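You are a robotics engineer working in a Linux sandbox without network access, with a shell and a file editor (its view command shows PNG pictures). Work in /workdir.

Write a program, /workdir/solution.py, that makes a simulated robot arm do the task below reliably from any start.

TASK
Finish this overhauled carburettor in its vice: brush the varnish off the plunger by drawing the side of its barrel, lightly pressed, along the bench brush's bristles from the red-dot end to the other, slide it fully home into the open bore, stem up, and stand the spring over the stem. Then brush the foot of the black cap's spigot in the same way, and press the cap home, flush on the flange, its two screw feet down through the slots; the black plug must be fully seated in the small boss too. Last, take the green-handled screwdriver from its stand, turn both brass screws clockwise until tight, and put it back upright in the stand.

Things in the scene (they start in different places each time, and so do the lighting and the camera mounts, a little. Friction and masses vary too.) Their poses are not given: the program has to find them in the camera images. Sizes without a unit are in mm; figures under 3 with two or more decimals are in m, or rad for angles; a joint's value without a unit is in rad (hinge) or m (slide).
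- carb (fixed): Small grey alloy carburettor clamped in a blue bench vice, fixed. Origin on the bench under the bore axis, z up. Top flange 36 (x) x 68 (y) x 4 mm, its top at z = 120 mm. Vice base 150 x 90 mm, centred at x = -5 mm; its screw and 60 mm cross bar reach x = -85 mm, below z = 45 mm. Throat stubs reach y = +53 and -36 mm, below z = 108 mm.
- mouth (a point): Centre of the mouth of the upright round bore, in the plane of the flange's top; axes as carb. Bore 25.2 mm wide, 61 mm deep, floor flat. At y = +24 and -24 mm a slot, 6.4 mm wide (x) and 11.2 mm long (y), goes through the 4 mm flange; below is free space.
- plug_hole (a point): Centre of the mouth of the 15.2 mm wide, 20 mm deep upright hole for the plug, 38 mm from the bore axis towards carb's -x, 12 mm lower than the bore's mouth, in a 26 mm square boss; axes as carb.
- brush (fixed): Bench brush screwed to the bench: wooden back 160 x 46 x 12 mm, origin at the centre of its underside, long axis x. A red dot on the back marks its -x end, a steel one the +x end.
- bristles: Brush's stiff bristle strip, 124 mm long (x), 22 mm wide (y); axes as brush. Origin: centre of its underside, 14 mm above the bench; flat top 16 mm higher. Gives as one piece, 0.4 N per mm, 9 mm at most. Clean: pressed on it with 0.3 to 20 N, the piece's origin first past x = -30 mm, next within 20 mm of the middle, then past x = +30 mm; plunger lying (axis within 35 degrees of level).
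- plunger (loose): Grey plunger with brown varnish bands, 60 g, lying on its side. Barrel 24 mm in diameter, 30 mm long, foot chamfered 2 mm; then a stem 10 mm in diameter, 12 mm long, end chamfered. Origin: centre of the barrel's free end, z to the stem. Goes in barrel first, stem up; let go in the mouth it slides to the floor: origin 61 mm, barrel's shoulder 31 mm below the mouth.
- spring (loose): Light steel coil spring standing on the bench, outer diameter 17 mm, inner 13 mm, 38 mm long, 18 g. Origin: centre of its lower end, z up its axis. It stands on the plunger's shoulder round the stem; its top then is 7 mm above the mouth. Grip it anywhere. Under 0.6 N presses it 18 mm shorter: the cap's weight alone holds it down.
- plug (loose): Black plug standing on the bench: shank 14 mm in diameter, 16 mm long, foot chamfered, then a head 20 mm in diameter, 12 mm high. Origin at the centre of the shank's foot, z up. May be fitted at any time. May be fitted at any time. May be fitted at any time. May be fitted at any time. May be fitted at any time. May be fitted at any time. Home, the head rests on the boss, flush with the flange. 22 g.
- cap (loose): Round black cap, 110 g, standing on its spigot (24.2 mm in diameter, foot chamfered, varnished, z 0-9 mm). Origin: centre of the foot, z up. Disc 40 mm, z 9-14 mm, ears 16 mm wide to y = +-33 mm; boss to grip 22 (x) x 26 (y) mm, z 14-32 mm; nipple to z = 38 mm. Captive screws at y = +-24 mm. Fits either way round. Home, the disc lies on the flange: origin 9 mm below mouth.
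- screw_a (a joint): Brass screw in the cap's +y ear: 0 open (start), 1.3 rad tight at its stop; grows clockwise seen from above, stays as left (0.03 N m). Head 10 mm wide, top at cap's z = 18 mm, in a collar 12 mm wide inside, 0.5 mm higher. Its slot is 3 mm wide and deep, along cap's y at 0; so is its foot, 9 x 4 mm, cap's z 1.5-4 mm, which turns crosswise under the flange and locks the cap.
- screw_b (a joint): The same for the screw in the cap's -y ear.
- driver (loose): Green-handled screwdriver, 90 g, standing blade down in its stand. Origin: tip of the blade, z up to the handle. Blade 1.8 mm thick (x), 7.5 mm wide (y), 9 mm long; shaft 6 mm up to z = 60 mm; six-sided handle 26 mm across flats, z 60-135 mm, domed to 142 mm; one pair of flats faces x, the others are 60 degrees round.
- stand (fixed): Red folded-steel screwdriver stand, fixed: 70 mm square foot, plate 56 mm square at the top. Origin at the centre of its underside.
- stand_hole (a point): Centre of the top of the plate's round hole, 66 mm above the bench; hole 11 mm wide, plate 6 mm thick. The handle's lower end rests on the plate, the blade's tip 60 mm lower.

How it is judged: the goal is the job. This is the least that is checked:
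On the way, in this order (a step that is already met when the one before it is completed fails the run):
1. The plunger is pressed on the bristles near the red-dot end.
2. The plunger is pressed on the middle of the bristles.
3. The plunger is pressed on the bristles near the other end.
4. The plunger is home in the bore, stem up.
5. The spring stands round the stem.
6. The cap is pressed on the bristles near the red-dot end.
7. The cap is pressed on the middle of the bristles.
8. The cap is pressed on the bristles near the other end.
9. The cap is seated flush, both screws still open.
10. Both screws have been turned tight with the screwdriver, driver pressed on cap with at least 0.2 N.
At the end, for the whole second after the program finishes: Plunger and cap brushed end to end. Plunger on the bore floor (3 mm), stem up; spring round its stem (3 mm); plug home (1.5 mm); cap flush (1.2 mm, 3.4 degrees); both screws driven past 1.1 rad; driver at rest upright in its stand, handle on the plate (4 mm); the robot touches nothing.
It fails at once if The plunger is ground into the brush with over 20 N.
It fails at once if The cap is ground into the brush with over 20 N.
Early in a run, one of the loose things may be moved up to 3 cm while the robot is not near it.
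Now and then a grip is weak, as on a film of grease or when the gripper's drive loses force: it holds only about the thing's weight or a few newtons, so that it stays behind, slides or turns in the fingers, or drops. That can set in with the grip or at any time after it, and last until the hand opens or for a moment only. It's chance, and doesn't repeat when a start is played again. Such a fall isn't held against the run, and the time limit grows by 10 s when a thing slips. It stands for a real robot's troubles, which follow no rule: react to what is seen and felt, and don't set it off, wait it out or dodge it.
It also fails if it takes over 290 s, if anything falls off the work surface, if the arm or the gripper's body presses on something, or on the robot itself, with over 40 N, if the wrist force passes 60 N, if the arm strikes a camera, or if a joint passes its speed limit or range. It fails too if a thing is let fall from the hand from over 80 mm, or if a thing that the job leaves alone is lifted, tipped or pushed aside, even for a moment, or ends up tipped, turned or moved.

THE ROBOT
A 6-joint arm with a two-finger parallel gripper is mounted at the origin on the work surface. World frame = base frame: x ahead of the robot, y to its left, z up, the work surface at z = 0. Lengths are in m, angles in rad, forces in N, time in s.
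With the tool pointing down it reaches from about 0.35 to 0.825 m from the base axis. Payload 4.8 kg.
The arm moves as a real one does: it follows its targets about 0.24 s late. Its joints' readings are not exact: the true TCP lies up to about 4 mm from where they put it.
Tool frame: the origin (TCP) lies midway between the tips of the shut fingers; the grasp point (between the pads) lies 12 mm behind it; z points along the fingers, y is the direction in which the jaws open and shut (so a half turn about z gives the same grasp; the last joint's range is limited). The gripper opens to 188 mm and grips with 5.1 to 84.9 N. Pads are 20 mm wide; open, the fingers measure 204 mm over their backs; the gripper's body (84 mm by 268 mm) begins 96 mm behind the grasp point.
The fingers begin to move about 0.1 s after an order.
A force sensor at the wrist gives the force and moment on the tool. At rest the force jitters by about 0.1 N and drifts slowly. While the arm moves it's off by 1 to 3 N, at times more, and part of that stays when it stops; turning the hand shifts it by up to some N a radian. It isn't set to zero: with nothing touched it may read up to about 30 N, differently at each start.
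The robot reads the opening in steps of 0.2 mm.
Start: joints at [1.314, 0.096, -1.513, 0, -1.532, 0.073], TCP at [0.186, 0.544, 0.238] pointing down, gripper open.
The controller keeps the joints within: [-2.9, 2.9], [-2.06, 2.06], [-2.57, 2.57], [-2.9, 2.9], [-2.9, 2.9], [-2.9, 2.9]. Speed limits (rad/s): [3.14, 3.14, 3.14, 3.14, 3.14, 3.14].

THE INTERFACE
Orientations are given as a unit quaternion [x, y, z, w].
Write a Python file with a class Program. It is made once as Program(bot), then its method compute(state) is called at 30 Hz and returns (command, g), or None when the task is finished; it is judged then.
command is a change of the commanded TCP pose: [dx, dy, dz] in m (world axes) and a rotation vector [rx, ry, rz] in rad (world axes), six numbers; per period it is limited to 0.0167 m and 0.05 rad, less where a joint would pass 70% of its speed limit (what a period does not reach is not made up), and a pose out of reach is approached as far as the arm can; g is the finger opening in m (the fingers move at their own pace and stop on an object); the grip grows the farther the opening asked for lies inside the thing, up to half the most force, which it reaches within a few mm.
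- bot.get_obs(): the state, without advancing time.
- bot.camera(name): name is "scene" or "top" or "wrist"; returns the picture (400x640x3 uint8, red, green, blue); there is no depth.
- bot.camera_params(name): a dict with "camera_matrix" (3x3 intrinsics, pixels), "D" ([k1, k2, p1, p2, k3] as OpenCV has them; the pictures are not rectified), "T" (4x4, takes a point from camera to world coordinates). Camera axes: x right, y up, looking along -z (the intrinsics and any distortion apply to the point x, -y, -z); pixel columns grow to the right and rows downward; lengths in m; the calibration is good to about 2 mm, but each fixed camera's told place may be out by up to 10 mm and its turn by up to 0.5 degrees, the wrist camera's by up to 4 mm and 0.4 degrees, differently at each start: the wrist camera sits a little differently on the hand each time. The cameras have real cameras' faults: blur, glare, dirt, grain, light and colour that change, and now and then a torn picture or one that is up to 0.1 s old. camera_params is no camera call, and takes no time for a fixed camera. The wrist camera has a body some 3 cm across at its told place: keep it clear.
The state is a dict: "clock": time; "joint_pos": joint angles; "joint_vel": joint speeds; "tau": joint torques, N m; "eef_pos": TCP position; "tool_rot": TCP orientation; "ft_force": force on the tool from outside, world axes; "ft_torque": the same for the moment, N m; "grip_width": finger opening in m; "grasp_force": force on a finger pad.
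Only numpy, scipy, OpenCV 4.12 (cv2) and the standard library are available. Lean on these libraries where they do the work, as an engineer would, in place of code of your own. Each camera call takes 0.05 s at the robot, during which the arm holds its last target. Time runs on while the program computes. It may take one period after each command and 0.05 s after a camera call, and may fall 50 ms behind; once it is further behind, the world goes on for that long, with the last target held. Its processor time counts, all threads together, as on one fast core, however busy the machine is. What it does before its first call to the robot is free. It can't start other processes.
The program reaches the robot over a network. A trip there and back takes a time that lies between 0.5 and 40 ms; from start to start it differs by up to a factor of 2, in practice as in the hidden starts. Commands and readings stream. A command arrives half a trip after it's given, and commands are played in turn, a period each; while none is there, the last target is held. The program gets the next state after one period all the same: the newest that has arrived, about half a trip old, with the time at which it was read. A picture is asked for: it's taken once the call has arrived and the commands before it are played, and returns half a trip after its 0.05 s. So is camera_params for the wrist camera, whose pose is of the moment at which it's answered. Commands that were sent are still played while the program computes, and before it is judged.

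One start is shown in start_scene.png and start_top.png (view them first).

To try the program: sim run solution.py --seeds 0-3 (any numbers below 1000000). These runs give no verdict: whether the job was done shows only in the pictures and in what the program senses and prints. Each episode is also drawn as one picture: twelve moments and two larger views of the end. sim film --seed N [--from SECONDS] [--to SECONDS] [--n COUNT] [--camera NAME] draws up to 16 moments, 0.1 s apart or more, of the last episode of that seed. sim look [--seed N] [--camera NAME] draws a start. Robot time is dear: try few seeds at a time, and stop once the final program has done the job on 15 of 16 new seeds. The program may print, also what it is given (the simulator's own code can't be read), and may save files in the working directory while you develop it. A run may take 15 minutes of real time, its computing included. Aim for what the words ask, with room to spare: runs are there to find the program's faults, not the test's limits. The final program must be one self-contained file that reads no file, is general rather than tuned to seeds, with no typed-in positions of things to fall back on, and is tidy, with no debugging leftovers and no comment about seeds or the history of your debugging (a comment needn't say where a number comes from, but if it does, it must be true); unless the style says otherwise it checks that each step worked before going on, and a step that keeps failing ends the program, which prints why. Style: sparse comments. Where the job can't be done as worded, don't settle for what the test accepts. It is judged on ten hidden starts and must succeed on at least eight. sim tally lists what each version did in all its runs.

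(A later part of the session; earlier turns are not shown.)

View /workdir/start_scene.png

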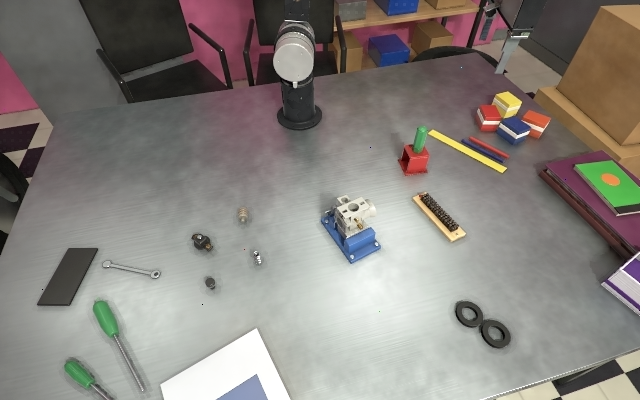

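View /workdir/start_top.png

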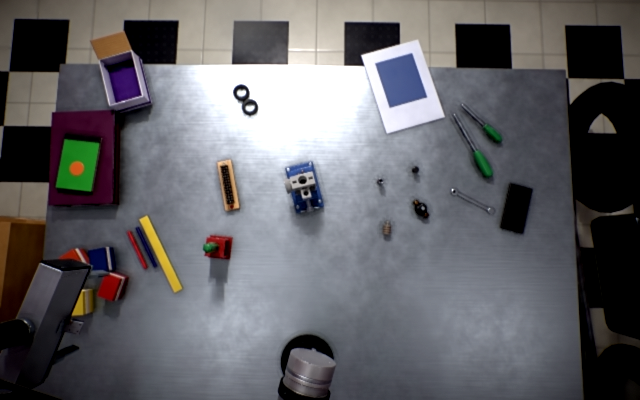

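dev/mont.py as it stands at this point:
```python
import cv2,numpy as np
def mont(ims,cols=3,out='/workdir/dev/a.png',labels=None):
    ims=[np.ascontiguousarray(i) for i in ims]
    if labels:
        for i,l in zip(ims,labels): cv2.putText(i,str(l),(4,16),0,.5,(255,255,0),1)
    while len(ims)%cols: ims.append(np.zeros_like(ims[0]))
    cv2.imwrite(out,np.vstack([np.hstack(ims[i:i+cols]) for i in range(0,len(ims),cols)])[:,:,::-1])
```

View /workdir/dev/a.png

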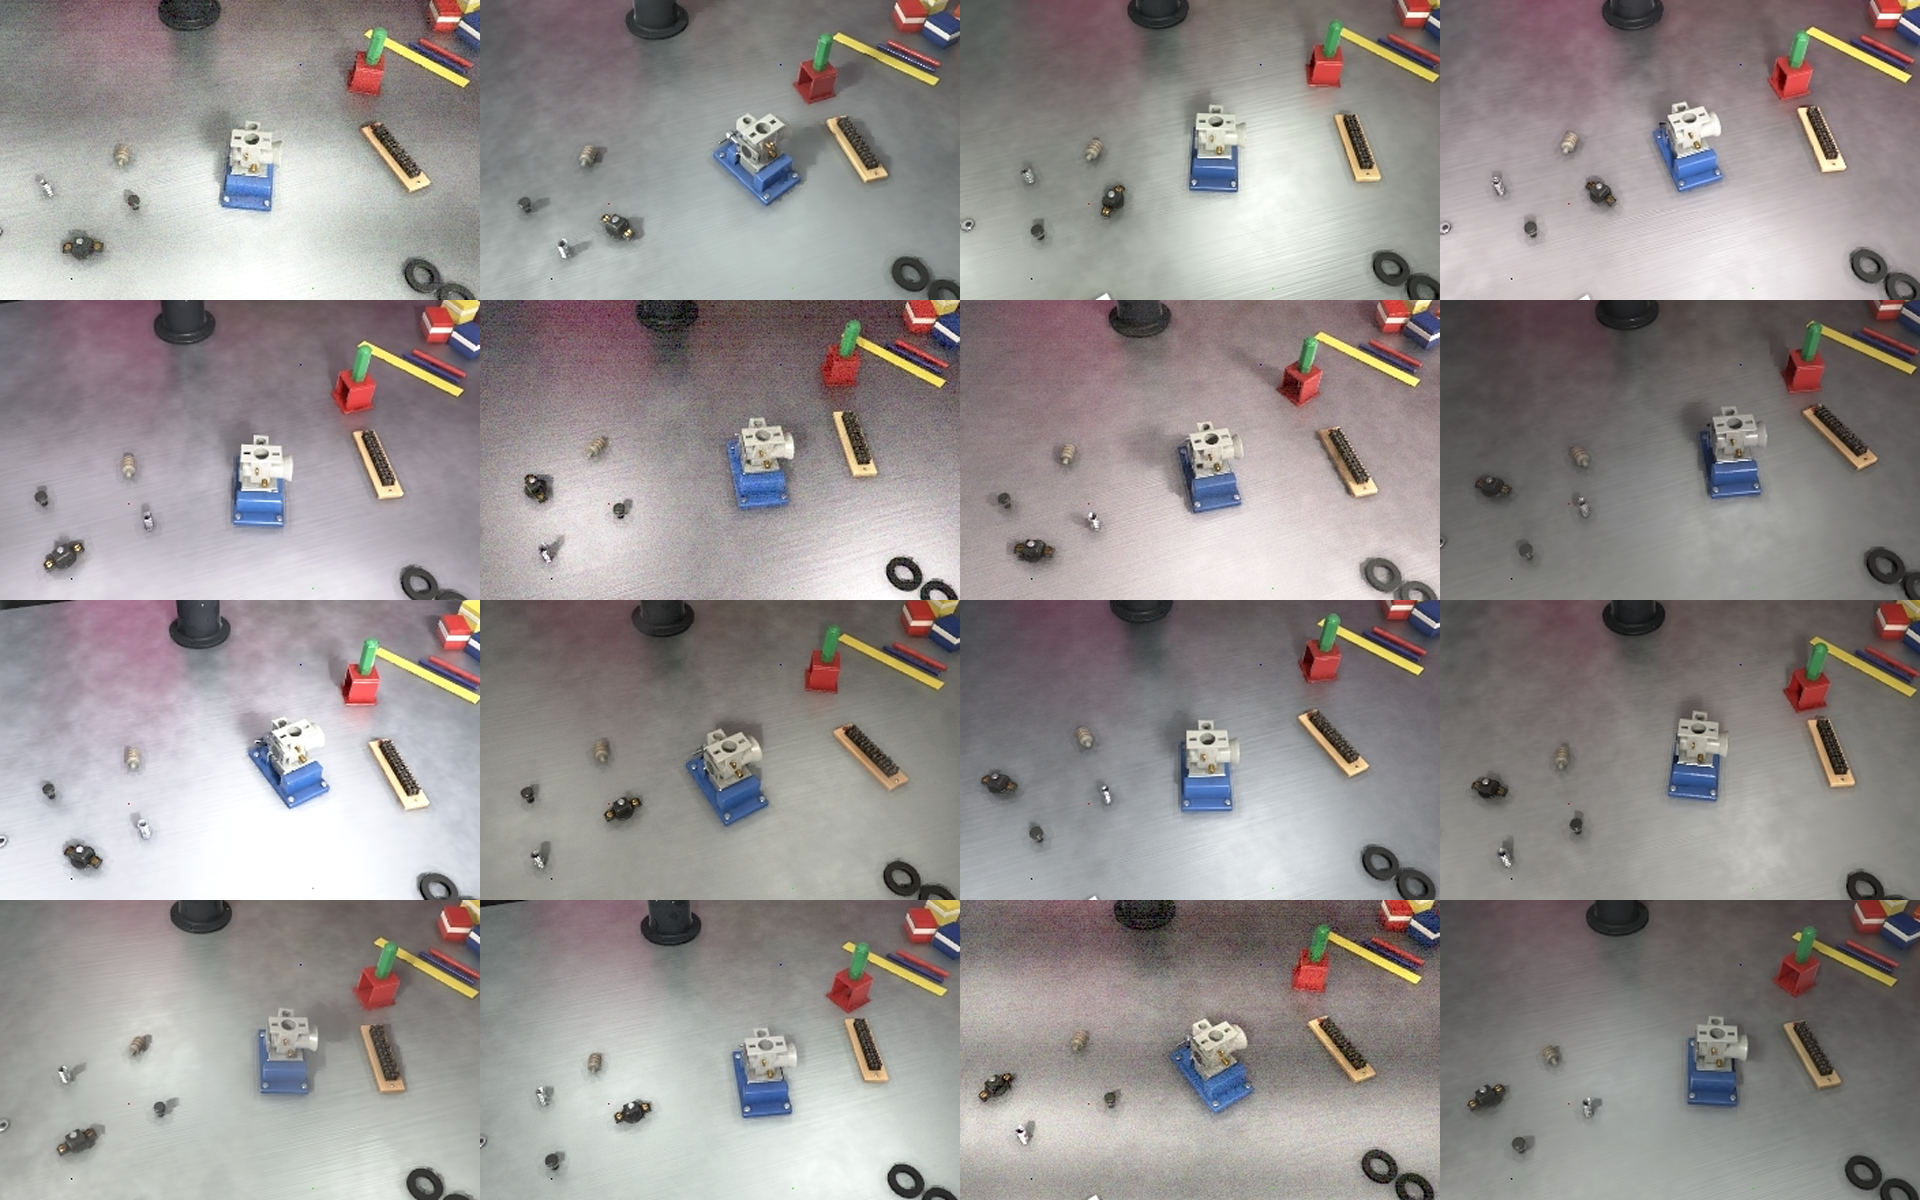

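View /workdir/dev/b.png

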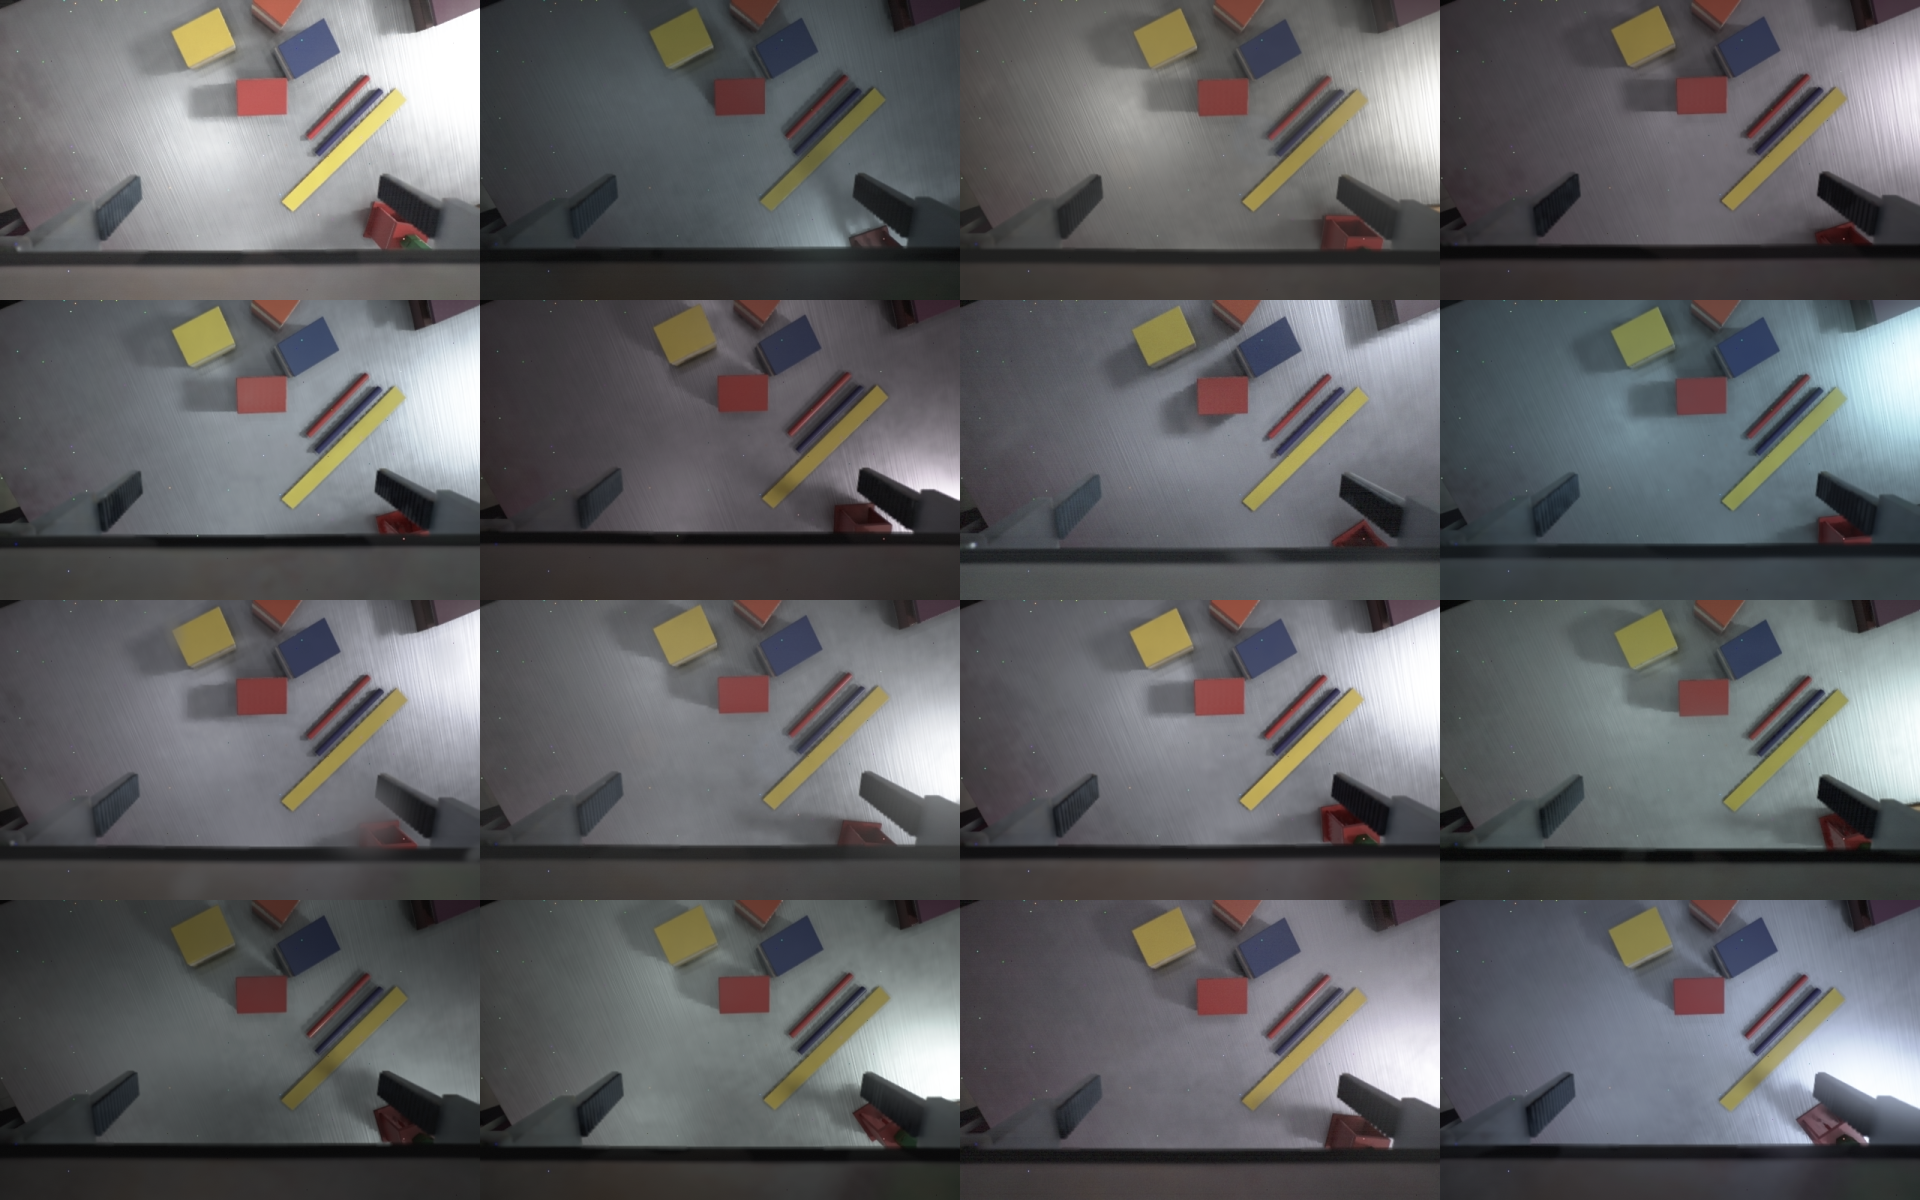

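```bash
mkdir -p /workdir/dev/src; cd /workdir/dev; cat > src/a_geom.py <<'E'
"""Finishes the carburettor: plunger, spring, cap, plug, then both screws.

Things are found by fitting their edges in the wrist camera's pictures. Every step is a
generator that yields one command a period. Shapes are given in mm, all else in m.
"""
from itertools import product

import cv2
import numpy as np
from scipy.optimize import least_squares
from scipy.spatial import ConvexHull, cKDTree
from scipy.spatial.transform import Rotation

cv2.setNumThreads(1)
MM, PI, RATE = 1e-3, np.pi, 30
UP = np.array([0.0, 0.0, 1.0])
inv, norm = np.linalg.inv, np.linalg.norm


def pose(p=(0, 0, 0), yaw=0.0, pitch=0.0):
    c, s, cp, sp = np.cos(yaw), np.sin(yaw), np.cos(pitch), np.sin(pitch)
    return np.array([[c * cp, -s, c * sp, p[0]], [s * cp, c, s * sp, p[1]], [-sp, 0, cp, p[2]], [0, 0, 0, 1.0]])


def offset(x=0.0, y=0.0, z=0.0):
    return pose((x * MM, y * MM, z * MM))


def hand(p, yaw=0.0, lean=0.0):
    """Tool pointing down, its camera side towards yaw, and leaning over that way."""
    return pose(p, yaw, lean) @ np.diag([1.0, -1, -1, 1])


def twist(x):
    T = np.eye(4)
    T[:3, :3], T[:3, 3] = cv2.Rodrigues(np.array(x[3:6], float))[0], x[:3]
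    return T


def shifted(T, d):
    return pose(d) @ T


def apply(T, points):
    return points @ T[:3, :3].T + T[:3, 3]


def heading(v):
    return np.arctan2(v[1], v[0])


def yaw_of(T):
    return heading(T[:, 1]) - PI / 2


def wrap(a, period=2 * PI):
    return (a + period / 2) % period - period / 2


E
cat > src/b_shapes.py <<'E'
# ---------------------------------------------------------------- shapes

# How (brightness, warmth, greenness) change on leaving a patch; ANY takes any change.
ANY, DARK, BRIGHT, WARM, GREEN, RED, BRASS = range(7)
CUES = np.array([[0, 0, 0], [1, 0, 0], [-1, 0, 0], [0, -1, 0], [0, 0, -1], [0, -0.6, 0.8], [-0.4, -0.9, 0]], np.float32)


def circle(d, x=0, y=0, n=24):
    a = np.arange(n) * 2 * PI / n
    return np.c_[x + d / 2 * np.cos(a), y + d / 2 * np.sin(a)]


def rect(w, h, x=0, y=0):
    return np.array([[1, 1], [-1, 1], [-1, -1], [1, -1]]) * [w / 2, h / 2] + [x, y]


def at(outline, z):
    return np.c_[outline, np.full(len(outline), z)] * MM


def along(a, b, step):
    """Points every `step` on the segments a-b, and the segment each is on."""
    ends = np.r_[0, np.cumsum(norm(b - a, axis=1))]
    n = max(2, round(ends[-1] / step))
    s = (np.arange(n) + 0.5) * ends[-1] / n
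    k = np.searchsorted(ends, s) - 1
    return a[k] + (b - a)[k] * ((s - ends[k]) / np.diff(ends)[k])[:, None], k


class Shape:
    """Convex solids, whose outline shows in a picture, and marks on their surface."""

    def __init__(self, step=1.5):
        self.step, self.solids = step * MM, []
        self.marks = np.zeros((0, 10))

    def solid(self, *layers, cue=None):
        corners = np.vstack([at(*layer) for layer in layers])
        self.solids.append((corners, np.unique(ConvexHull(corners).equations.round(9), axis=0), cue))
        return self

    def prism(self, outline, z0, z1, cue=None):
        return self.solid((outline, z0), (outline, z1), cue=cue)

    def lines(self, a, b, outward, cue):
        p, k = along(a, b, self.step)
        tangent = (b - a) / norm(b - a, axis=1)[:, None]
        outward = np.broadcast_to(outward, a.shape)
        self.marks = np.vstack([self.marks, np.c_[p, tangent[k], outward[k], np.full(len(k), cue)]])
        return self

    def loop(self, outline, z, cue=ANY, outward=None):
        a = at(outline, z)
        b = np.roll(a, -1, axis=0)
        return self.lines(a, b, np.cross(b - a, UP) if outward is None else outward, cue)

    def blocks(self, eye, points, depth, skip=None):
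        """Which rays from the eye through the points meet a solid before `depth` times as far."""
        hit = np.zeros(len(points), bool)
        for i, (_, planes, _) in enumerate(self.solids):
            if i != skip:
                rate = (points - eye) @ planes[:, :3].T + 1e-12
                t = -(planes[:, :3] @ eye + planes[:, 3]) / rate
                enter = np.where(rate < 0, t, -np.inf).max(1)
                hit |= (enter < np.where(rate > 0, t, np.inf).min(1)) & (enter < depth)
        return hit

    def edges(self, T):
        """Visible edge samples (point, tangent, outward, cue) with the shape at T in the camera."""
        eye = inv(T)[:3, 3]
        found = [self.marks[~self.blocks(eye, self.marks[:, :3], 0.998)]]
        for i, (corners, _, cue) in enumerate(self.solids):
            if cue is not None:
                c = apply(T, corners)
                a = corners[cv2.convexHull((c[:, :2] / c[:, 2:]).astype(np.float32), returnPoints=False)[:, 0]]
                b = np.roll(a, -1, axis=0)
                p, k = along(a, b, self.step)
                tangent = ((b - a) / norm(b - a, axis=1)[:, None])[k]
                rows = np.c_[p, tangent, p - corners.mean(0), np.full(len(k), cue)]
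                found.append(rows[~self.blocks(eye, p, np.inf, skip=i)])
        return np.vstack(found)

    def cloud(self, step=8 * MM):
        found = []
        for corners, planes, _ in self.solids:
            axes = [np.linspace(a, b, int((b - a) / step) + 2) for a, b in zip(corners.min(0), corners.max(0))]
            grid = np.array(np.meshgrid(*axes)).reshape(3, -1).T
            depth = (grid @ planes[:, :3].T + planes[:, 3]).max(1)
            found += [corners[::1 + len(corners) // 20], grid[(depth < 1e-6) & (depth > -step / 2)]]
        return np.vstack(found)


HEXAGON = circle(30, n=6)[:, ::-1][::-1]

CARB = (Shape(2).prism(rect(36, 68), 116, 120).loop(rect(36, 68), 120).loop(circle(25.2), 120)
        .loop(rect(6.4, 11.2, y=24), 120).loop(rect(6.4, 11.2, y=-24), 120)
        .loop(rect(26, 26, x=-38), 108).loop(circle(15.2, x=-38), 108))
VICE = (Shape().prism(rect(36, 68), 108, 120).prism(rect(72, 89, -16, 8.5), 45, 108)
        .prism(rect(155, 90, x=-7.5), 0, 45))
BRUSH = Shape(4).prism(rect(160, 46), 0, 12, WARM).prism(rect(124, 22), 14, 30).loop(rect(124, 22), 30, DARK)
STAND = Shape(3).prism(rect(70, 70), 0, 3, RED).prism(rect(56, 56), 3, 66, RED)
PLUNGER = (Shape().solid((circle(20), 0), (circle(24), 2), (circle(24), 30), cue=ANY)
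           .solid((circle(10), 30), (circle(10), 40.5), (circle(7), 42), cue=ANY))
for band in (7, 14, 21):
    PLUNGER.loop(circle(24.1), band - 1.25, WARM, -UP).loop(circle(24.1), band + 1.25, WARM, UP)
SPRING = Shape(1.2).prism(circle(17), 0, 38, ANY).loop(circle(13), 38, DARK).loop(circle(13), 0, DARK)
PLUG = Shape().prism(circle(14), 0, 16, DARK).prism(circle(20), 16, 28, DARK)
CAP = (Shape().prism(circle(24.2), 0, 9, DARK).prism(circle(40), 9, 14, DARK).prism(rect(16, 66), 9, 14, DARK)
       .prism(rect(22, 26), 14, 32, DARK).prism(circle(10), 32, 38).loop(circle(10), 38, BRIGHT)
       .loop(circle(10, y=24), 18, BRASS).loop(circle(10, y=-24), 18, BRASS))
HANDLE = Shape(2).solid((HEXAGON, 60), (HEXAGON, 135), (circle(16), 140.5), (circle(4), 142), cue=GREEN)
FINGER = Shape().lines(np.array([[-10, 0, 0], [-10, 0, 0]]) * MM, np.array([[10, 0, 0], [-10, 0, -40]]) * MM,
                       np.array([[0, 0, 1], [-1, 0, 0]]), ANY)


def gripper(width):
    shape = Shape().prism(rect(84, 268), -170, -108)
    for side in (-1, 1):
        y = side * width / MM / 2
        shape.solid((rect(21, 9, y=y + 4 * side), 0.5), (rect(21, 13, y=y + 6 * side), -45),
                    (rect(24, 30, y=y + 15 * side), -108))
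    return shape


E
cat > src/c_vision.py <<'E'
# ---------------------------------------------------------------- vision

class Camera:
    def __init__(self, params):
        self.K = np.array(params["camera_matrix"])
        self.maps = cv2.initUndistortRectifyMap(self.K, np.array(params["D"]), None, self.K, (640, 400), cv2.CV_32FC1)
        self.mount = np.array(params["T"]) @ np.diag([1.0, -1, -1, 1])

    def pixels(self, points):
        return points[:, :2] / points[:, 2:] * self.K.diagonal()[:2] + self.K[:2, 2]


class View:
    """The median of a few pictures, rectified and balanced on the grey bench."""

    def __init__(self, camera, frames, tool=np.eye(4), width=None):
        self.camera, self.tool, self.width = camera, tool, width
        self.hand = None if width is None else gripper(width)
        a, b, c = frames
        raw = np.maximum(np.minimum(a, b), np.minimum(np.maximum(a, b), c))
        smooth = cv2.medianBlur(raw, 3)
        raw = np.where(cv2.absdiff(raw, smooth) > 45, smooth, raw).astype(np.float32)
        rgb = cv2.remap(raw, *camera.maps, cv2.INTER_CUBIC, borderMode=cv2.BORDER_REPLICATE)
        sample = raw[:320:6, ::6].reshape(-1, 3) + 1
        sample = sample[sample.max(1) <= max(245, np.percentile(sample.max(1), 20))]
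        self.rgb = rgb / np.median(sample / sample.mean(1, keepdims=True), axis=0)
        mixed = cv2.transform(self.rgb, np.array([[0.3, 0.4, 0.3], [1.5, 0, -1.5], [-1.1, 2.2, -1.1]], np.float32))
        self.features = cv2.GaussianBlur(mixed / (cv2.blur(mixed[..., 0], (61, 61))[..., None] + 15), (0, 0), 0.6)
        self.responses, self.gradient = {}, None

    @property
    def eye(self):
        return self.tool @ self.camera.mount

    def ground(self, uv, z):
        ray = self.eye[:3, :3] @ inv(self.camera.K) @ [uv[0], uv[1], 1]
        return self.eye[:3, 3] + ray * (z - self.eye[2, 3]) / ray[2]

    def pixels(self, points):
        return self.camera.pixels(apply(inv(self.eye), np.atleast_2d(points)))

    def sample(self, uv):
        uv = uv.astype(np.float32)
        return cv2.remap(self.features, uv[..., 0], uv[..., 1], cv2.INTER_LINEAR, borderMode=cv2.BORDER_REPLICATE)

    def edges(self, shape, T):
        """Points, pixels, outward normals and cues of the edges that this view should show."""
        rows = shape.edges(T)
        p = apply(T, rows[:, :3])
        uv = self.camera.pixels(p)
        tangent, outward = (self.camera.pixels(p + 1e-4 * rows[:, i:i + 3] @ T[:3, :3].T) - uv for i in (3, 6))
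        normal = tangent[:, ::-1] * [1, -1] / (norm(tangent, axis=1)[:, None] + 1e-12)
        normal *= np.where((normal * outward).sum(1) < 0, -1, 1)[:, None]
        keep = (abs(uv - [320, 200]) < [314, 194]).all(1)
        if self.hand and shape is not FINGER:
            keep &= ~self.hand.blocks(self.camera.mount[:3, 3], apply(self.camera.mount, p), 1)
        return rows[keep, :3], uv[keep], normal[keep], rows[keep, 9].astype(int)

    def match(self, shape, T, reach):
        """For each edge sample: where the picture has that edge, and how clearly."""
        p, uv, normal, cue = self.edges(shape, T)
        if not len(p):
            return p, uv, normal, np.zeros(0)
        steps = np.arange(-np.ceil(2 * reach) - 2, np.ceil(2 * reach) + 3) / 2
        line = uv[:, None] + steps[:, None] * normal[:, None]
        side = normal[:, None, ::-1] * [1, -1]
        profile = sum(self.sample(line + k * side) for k in (-1, 0, 1)) / 3
        slope, steps = profile[:, 2:] - profile[:, :-2], steps[1:-1]
        r = np.where(cue[:, None] == ANY, norm(slope, axis=2), np.einsum("nkc,nc->nk", slope, CUES[cue]))
        peak = (r[:, 1:-1] >= r[:, :-2]) & (r[:, 1:-1] > r[:, 2:]) & (r[:, 1:-1] > 0)
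        clear = peak * r[:, 1:-1] / np.hypot(r[:, 1:-1], 0.05)
        k = (clear * np.exp(-0.5 * (steps[1:-1] / reach) ** 2)).argmax(1)
        i = np.arange(len(k))
        a, b, c = r[i, k], r[i, k + 1], r[i, k + 2]
        shift = steps[k + 1] + np.clip(0.25 * (a - c) / np.minimum(a - 2 * b + c, -1e-9), -0.25, 0.25)
        return p, uv + shift[:, None] * normal, normal, clear[i, k]

    def score(self, shape, T):
        """Share of the shape's edges that the picture shows where pose T puts them."""
        T = inv(self.eye) @ T
        p, found, _, clear = self.match(shape, T, 1.5)
        miss = norm(self.camera.pixels(apply(T, p)) - found, axis=1)
        return float((clear * np.exp(-0.5 * (miss / 0.9) ** 2)).sum() / max(len(p), 15))

    def response(self, cue, sector):
        if self.gradient is None:
            soft = cv2.GaussianBlur(self.features, (0, 0), 0.7)
            self.gradient = [cv2.Sobel(soft, -1, dx, 1 - dx, scale=1 / 8) for dx in (1, 0)]
        key = cue, sector % (8 if cue == ANY else 16)
        if key not in self.responses:
            c, s = np.cos(sector * PI / 8), np.sin(sector * PI / 8)
            across, lengthwise = (cv2.addWeighted(self.gradient[0], a, self.gradient[1], b, 0) for a, b in ((c, s), (-s, c)))
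            if cue == ANY:
                across, lengthwise = (cv2.sqrt(cv2.transform(g * g, np.ones((1, 3)))) for g in (across, lengthwise))
            else:
                across, lengthwise = (cv2.transform(g, CUES[cue][None]) for g in (across, lengthwise))
            r = across / cv2.sqrt(across * across + 4 * lengthwise * lengthwise + 0.05 ** 2)
            self.responses[key] = cv2.copyMakeBorder(r, *[MARGIN] * 4, cv2.BORDER_CONSTANT)
        return self.responses[key]

    def scan(self, shape, poses, radius, count=4):
        """The best of the poses, each slid over the bench by up to `radius`."""
        found = []
        for T in poses:
            relative = inv(self.eye) @ T
            p, uv, normal, cue = self.edges(shape, relative)
            if len(p) < 10:
                continue
            centre = apply(T, p.mean(0))
            r = min(MARGIN, int(radius * self.camera.K[0, 0] / norm(centre - self.eye[:3, 3])) + 1)
            total = np.zeros((2 * r + 1, 2 * r + 1), np.float32)
            sectors = np.rint(heading(normal.T) * 8 / PI).astype(int)
            for (u, v), c, s in zip((np.rint(uv).astype(int) + MARGIN - r).tolist(), cue.tolist(), sectors.tolist()):
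                total += self.response(c, s)[v:v + 2 * r + 1, u:u + 2 * r + 1]
            for _ in range(1 if len(poses) > count else count):
                _, best, _, where = cv2.minMaxLoc(total)
                cv2.circle(total, where, 5, 0, -1)
                moved = self.ground(self.pixels(centre)[0] + where - r, centre[2])
                found.append((best / len(p), shifted(T, moved - centre)))
        return sorted(found, key=lambda f: -f[0])[:count]

    def spots(self, size=0.02, count=14):
        """Bench positions of small things that stand out from the bench."""
        block = int(size * self.camera.K[0, 0] / self.eye[2, 3]) | 1
        soft = cv2.GaussianBlur(self.features, (0, 0), 1)
        busy = cv2.GaussianBlur(sum(cv2.cornerMinEigenVal(f, block) for f in cv2.split(soft)), (0, 0), block / 4)
        v, u = np.nonzero((busy == cv2.dilate(busy, np.ones((2 * block, 2 * block)))) & (busy > 4 * np.median(busy)))
        order = np.argsort(-busy[v, u])
        points = np.array([self.ground(uv, 0.02) for uv in np.c_[u, v][order]]).reshape(-1, 3)
        return points[~self.hand.blocks(self.camera.mount[:3, 3], apply(inv(self.tool), points), 1)]


MARGIN = 90


def adjust(sights, relative, spread, reaches=(3, 2, 1.5)):
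    """Parameters x, about `spread` in size, for which the poses relative(x) fit the (view, shape) sights."""
    spread = np.array(spread, float)
    x = np.zeros(len(spread))
    for reach in reaches:
        matches = [view.match(shape, T, reach) for (view, shape), T in zip(sights, relative(x * spread))]

        def residuals(x):
            misses = [((view.camera.pixels(apply(T, p)) - found) * normal).sum(1)
                      for (view, _), T, (p, found, normal, _) in zip(sights, relative(x * spread), matches)]
            miss = np.concatenate(misses) / (0.3 * reach)
            clear = np.concatenate([m[3] for m in matches])
            return np.r_[0.3 * reach * clear * np.sign(miss) * np.sqrt(np.log1p(miss ** 2)), x]

        x = least_squares(residuals, x, method="lm", xtol=1e-3, ftol=1e-3, max_nfev=8 * (len(x) + 1)).x
    return x * spread


def refine(shape, T, views, spread=(5 * MM, 5 * MM, 2 * MM, 0, 0, 0.2), reaches=(3, 2, 1.5)):
    """Score and pose of the shape near T; `spread` is along and about the world's axes."""
    free = np.flatnonzero(spread)
    centre = pose(apply(T, np.vstack([s[0] for s in shape.solids]).mean(0)))
    local, eyes = inv(centre) @ T, [inv(v.eye) for v in views]

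    def placed(x):
        full = np.zeros(6)
        full[free] = x
        return centre @ twist(full) @ local

    T = placed(adjust([(v, shape) for v in views], lambda x: eyes @ placed(x), np.array(spread)[free], reaches))
    return np.mean([v.score(shape, T) for v in views]), T


def locate(shape, poses, views, radius, spread=(5 * MM, 5 * MM, 2 * MM, 0, 0, 0.2), count=3):
    """Search round the poses in the last view, then fit in all of them."""
    fits = [refine(shape, T, views, spread) for _, T in views[-1].scan(shape, poses, radius, count)]
    return max(fits, key=lambda f: f[0], default=(0, poses[0]))


def calibrate(views, carb):
    """Fit the wrist camera's mount and the carburettor's pose together; the fingertips fix the scale."""
    camera = views[0].camera
    mount, tools = camera.mount, [inv(v.tool) for v in views]
    fingers = [(v, pose((0, side * v.width / 2, 0))) for v in views for side in (-1, 1)]

    def relative(x):
        back = inv(mount @ twist(x[:6]))
        return [back @ T @ carb @ pose(x[6:9], x[9]) for T in tools] + [back @ T for _, T in fingers]

    x = adjust([(v, CARB) for v in views] + [(v, FINGER) for v, _ in fingers], relative,
               [3 * MM] * 3 + [0.005] * 3 + [5 * MM] * 3 + [0.1], (4, 3, 2, 1.5, 1.5))
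    camera.mount = mount @ twist(x[:6])
    return carb @ pose(x[6:9], x[9])


E
cat > util.py <<'E'
import pickle,cv2,numpy as np,time
from mont import mont
np.set_printoptions(precision=3,suppress=True,linewidth=200)
def draw(v,items,half=60,size=480,centre=None):
    uvs=[v.edges(s,np.linalg.inv(v.eye)@T)[1] for s,T in items]
    a=np.vstack(uvs)
    c=(a.min(0)+a.max(0))/2 if centre is None and len(a) else np.array(centre if centre is not None else (340,230))
    if half is None: half=max(np.ptp(a,axis=0).max()/2+12,30) if len(a) else 100
    k=size/2/half
    M=np.array([[k,0,size/2-k*c[0]],[0,k,size/2-k*c[1]]])
    im=cv2.warpAffine(v.rgb,M,(size,size),flags=cv2.INTER_CUBIC); im=np.clip(im*220/np.percentile(im,97),0,255).astype(np.uint8)
    for u in a: cv2.circle(im,tuple(np.rint((M@[u[0],u[1],1])*8).astype(int).tolist()),8,(255,0,255),-1,cv2.LINE_AA,3)
    return im
E
cat > t1.py <<'E'
exec(open('src/a_geom.py').read()+open('src/b_shapes.py').read()+open('src/c_vision.py').read())
from util import *
l,p=pickle.load(open('d/p1.pkl','rb'))
def tool(st):
    T=np.eye(4);T[:3,:3]=Rotation.from_quat(st['tool_rot']).as_matrix();T[:3,3]=st['eef_pos'];return T
cam=Camera(p[8][2]);cam.mount=inv(tool(p[8][3]))@cam.mount;m0=cam.mount.copy()
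t=time.time();V=[View(cam,[x[1]]*3,tool(x[3]),x[3]['grip_width']) for x in p];print('view',(time.time()-t)/len(V))
t=time.time();s,carb=locate(CARB,[pose((.53,0,0),a) for a in np.arange(0,6.28,.1)],[V[7]],.04);print(s,carb[:3,3],yaw_of(carb),time.time()-t)
t=time.time();carb=calibrate(V[7:11],carb);print(time.time()-t,carb[:3,3]*1e3,yaw_of(carb),(cam.mount-m0)[:3,3]*1e3,cv2.Rodrigues((inv(m0)@cam.mount)[:3,:3])[0].T*1e3)
ims=[]
for i in (7,8,9,10,11,12,22):
    s,T=refine(CARB,carb,[V[i]]);print(i,V[i].score(CARB,carb),s,(T-carb)[:3,3]*1e3)
for i in (8,9,11): ims.append(draw(V[i],[(CARB,carb)],None))
for s in (-1,1): ims.append(draw(V[9],[(FINGER,V[9].tool@offset(y=s*94))],None))
def go(n,S,poses,vs,r,**k):
    t=time.time();s,T=locate(S,poses,[V[i] for i in vs],r,**k);print(n,round(s,2),T[:3,3]*1e3,yaw_of(T),time.time()-t)
    for i in vs[-2:]: ims.append(draw(V[i],[(S,T)],None))
Y=np.arange(0,6.28,.15)
go('brush',BRUSH,[pose((.57,.28,0),a) for a in np.arange(-1.57,1.57,.08)],[5,6],.03)
go('stand',STAND,[pose((.36,.31,0),a) for a in np.arange(0,1.57,.1)],[1,2],.03)
go('handle',HANDLE,[pose((.36,.31,.006),a) for a in np.arange(0,1.04,.15)],[1,2],.03)
go('pl',PLUNGER,[pose((.418,-.23,.012),a,PI/2)@offset(z=-18) for a in Y],[14,15],.03)
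go('sp',SPRING,[pose((.461,-.373,0))],[16,17],.03)
go('plug',PLUG,[pose((.527,-.225,0))],[18,19],.03)
go('cap',CAP,[pose((.593,-.321,0),a) for a in Y[:21]],[20,21],.03)
print(V[13].spots())
mont(ims[:12],4,'a.png');mont(ims[12:],4,'b.png')
E
python3 t1.py
```

View /workdir/dev/a.png

View /workdir/dev/b.png

```text
view 0.01750980956213815
0.7784363058921432 [ 0.54  -0.009  0.003] -0.3805880043993888 0.14969706535339355
0.10348010063171387 [542.825  -8.38    2.74 ] -0.3819848857808976 [ 1.375 -1.51   1.05 ] [[5.695 4.323 4.527]]
7 0.7779404834279239 0.7775274481962305 [0.022 0.072 0.408]
8 0.5872534817500127 0.6093866743740988 [ 0.299 -0.11   0.008]
9 0.7612200226528523 0.7711831261083679 [-0.027  0.07  -0.041]
10 0.6683487392737116 0.6897416513034551 [-0.047 -0.91   0.467]
11 0.749594706497335 0.7593863370275157 [0.011 0.232 0.013]
12 0.5325428049147747 0.5632014902109218 [ 1.429 -0.522  0.75 ]
22 0.27575787721214745 0.6962396659114075 [ 0.071 -1.614  0.112]
brush 0.82 [571.863 278.264  -2.266] 0.11317155251994393 0.18712091445922852
stand 0.79 [367.634 317.735   1.302] 1.0729995349588322 0.14684534072875977
handle 0.91 [367.521 317.559   7.435] 0.1917675663831191 0.09855175018310547
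pl 0.42 [ 416.271 -225.395   13.406] -0.337403520695315 0.2805824279785156
sp 0.41 [ 485.372 -358.269    2.021] -0.10610786601579303 0.14667201042175293
plug 0.73 [ 547.913 -224.804    1.462] 0.11133042944335525 0.10728192329406738
cap 0.57 [ 607.051 -318.578    0.874] -3.411302344803401 0.33057737350463867
[[ 0.601 -0.342  0.02 ]
 [ 0.614 -0.296  0.02 ]
 [ 0.546  0.033  0.02 ]
 [ 0.588 -0.067  0.02 ]
 [ 0.485 -0.359  0.02 ]
 [ 0.569  0.034  0.02 ]
 [ 0.611 -0.002  0.02 ]
 [ 0.485  0.039  0.02 ]
 [ 0.553 -0.023  0.02 ]
 [ 0.472 -0.024  0.02 ]
 [ 0.506 -0.018  0.02 ]
 [ 0.532 -0.453  0.02 ]
 [ 0.549 -0.221  0.02 ]
 [ 0.59  -0.579  0.02 ]
 [ 0.444 -0.239  0.02 ]
 [ 0.584 -0.557  0.02 ]
 [ 0.477 -0.562  0.02 ]
 [ 0.425 -0.596  0.02 ]
 [ 0.656 -0.549  0.02 ]
 [ 0.639 -0.526  0.02 ]
 [ 0.477 -0.452  0.02 ]
 [ 0.655 -0.065  0.02 ]
 [ 0.517 -0.407  0.02 ]
 [ 0.507 -0.617  0.02 ]
 [ 0.552 -0.119  0.02 ]
 [ 0.569 -0.499  0.02 ]]
```

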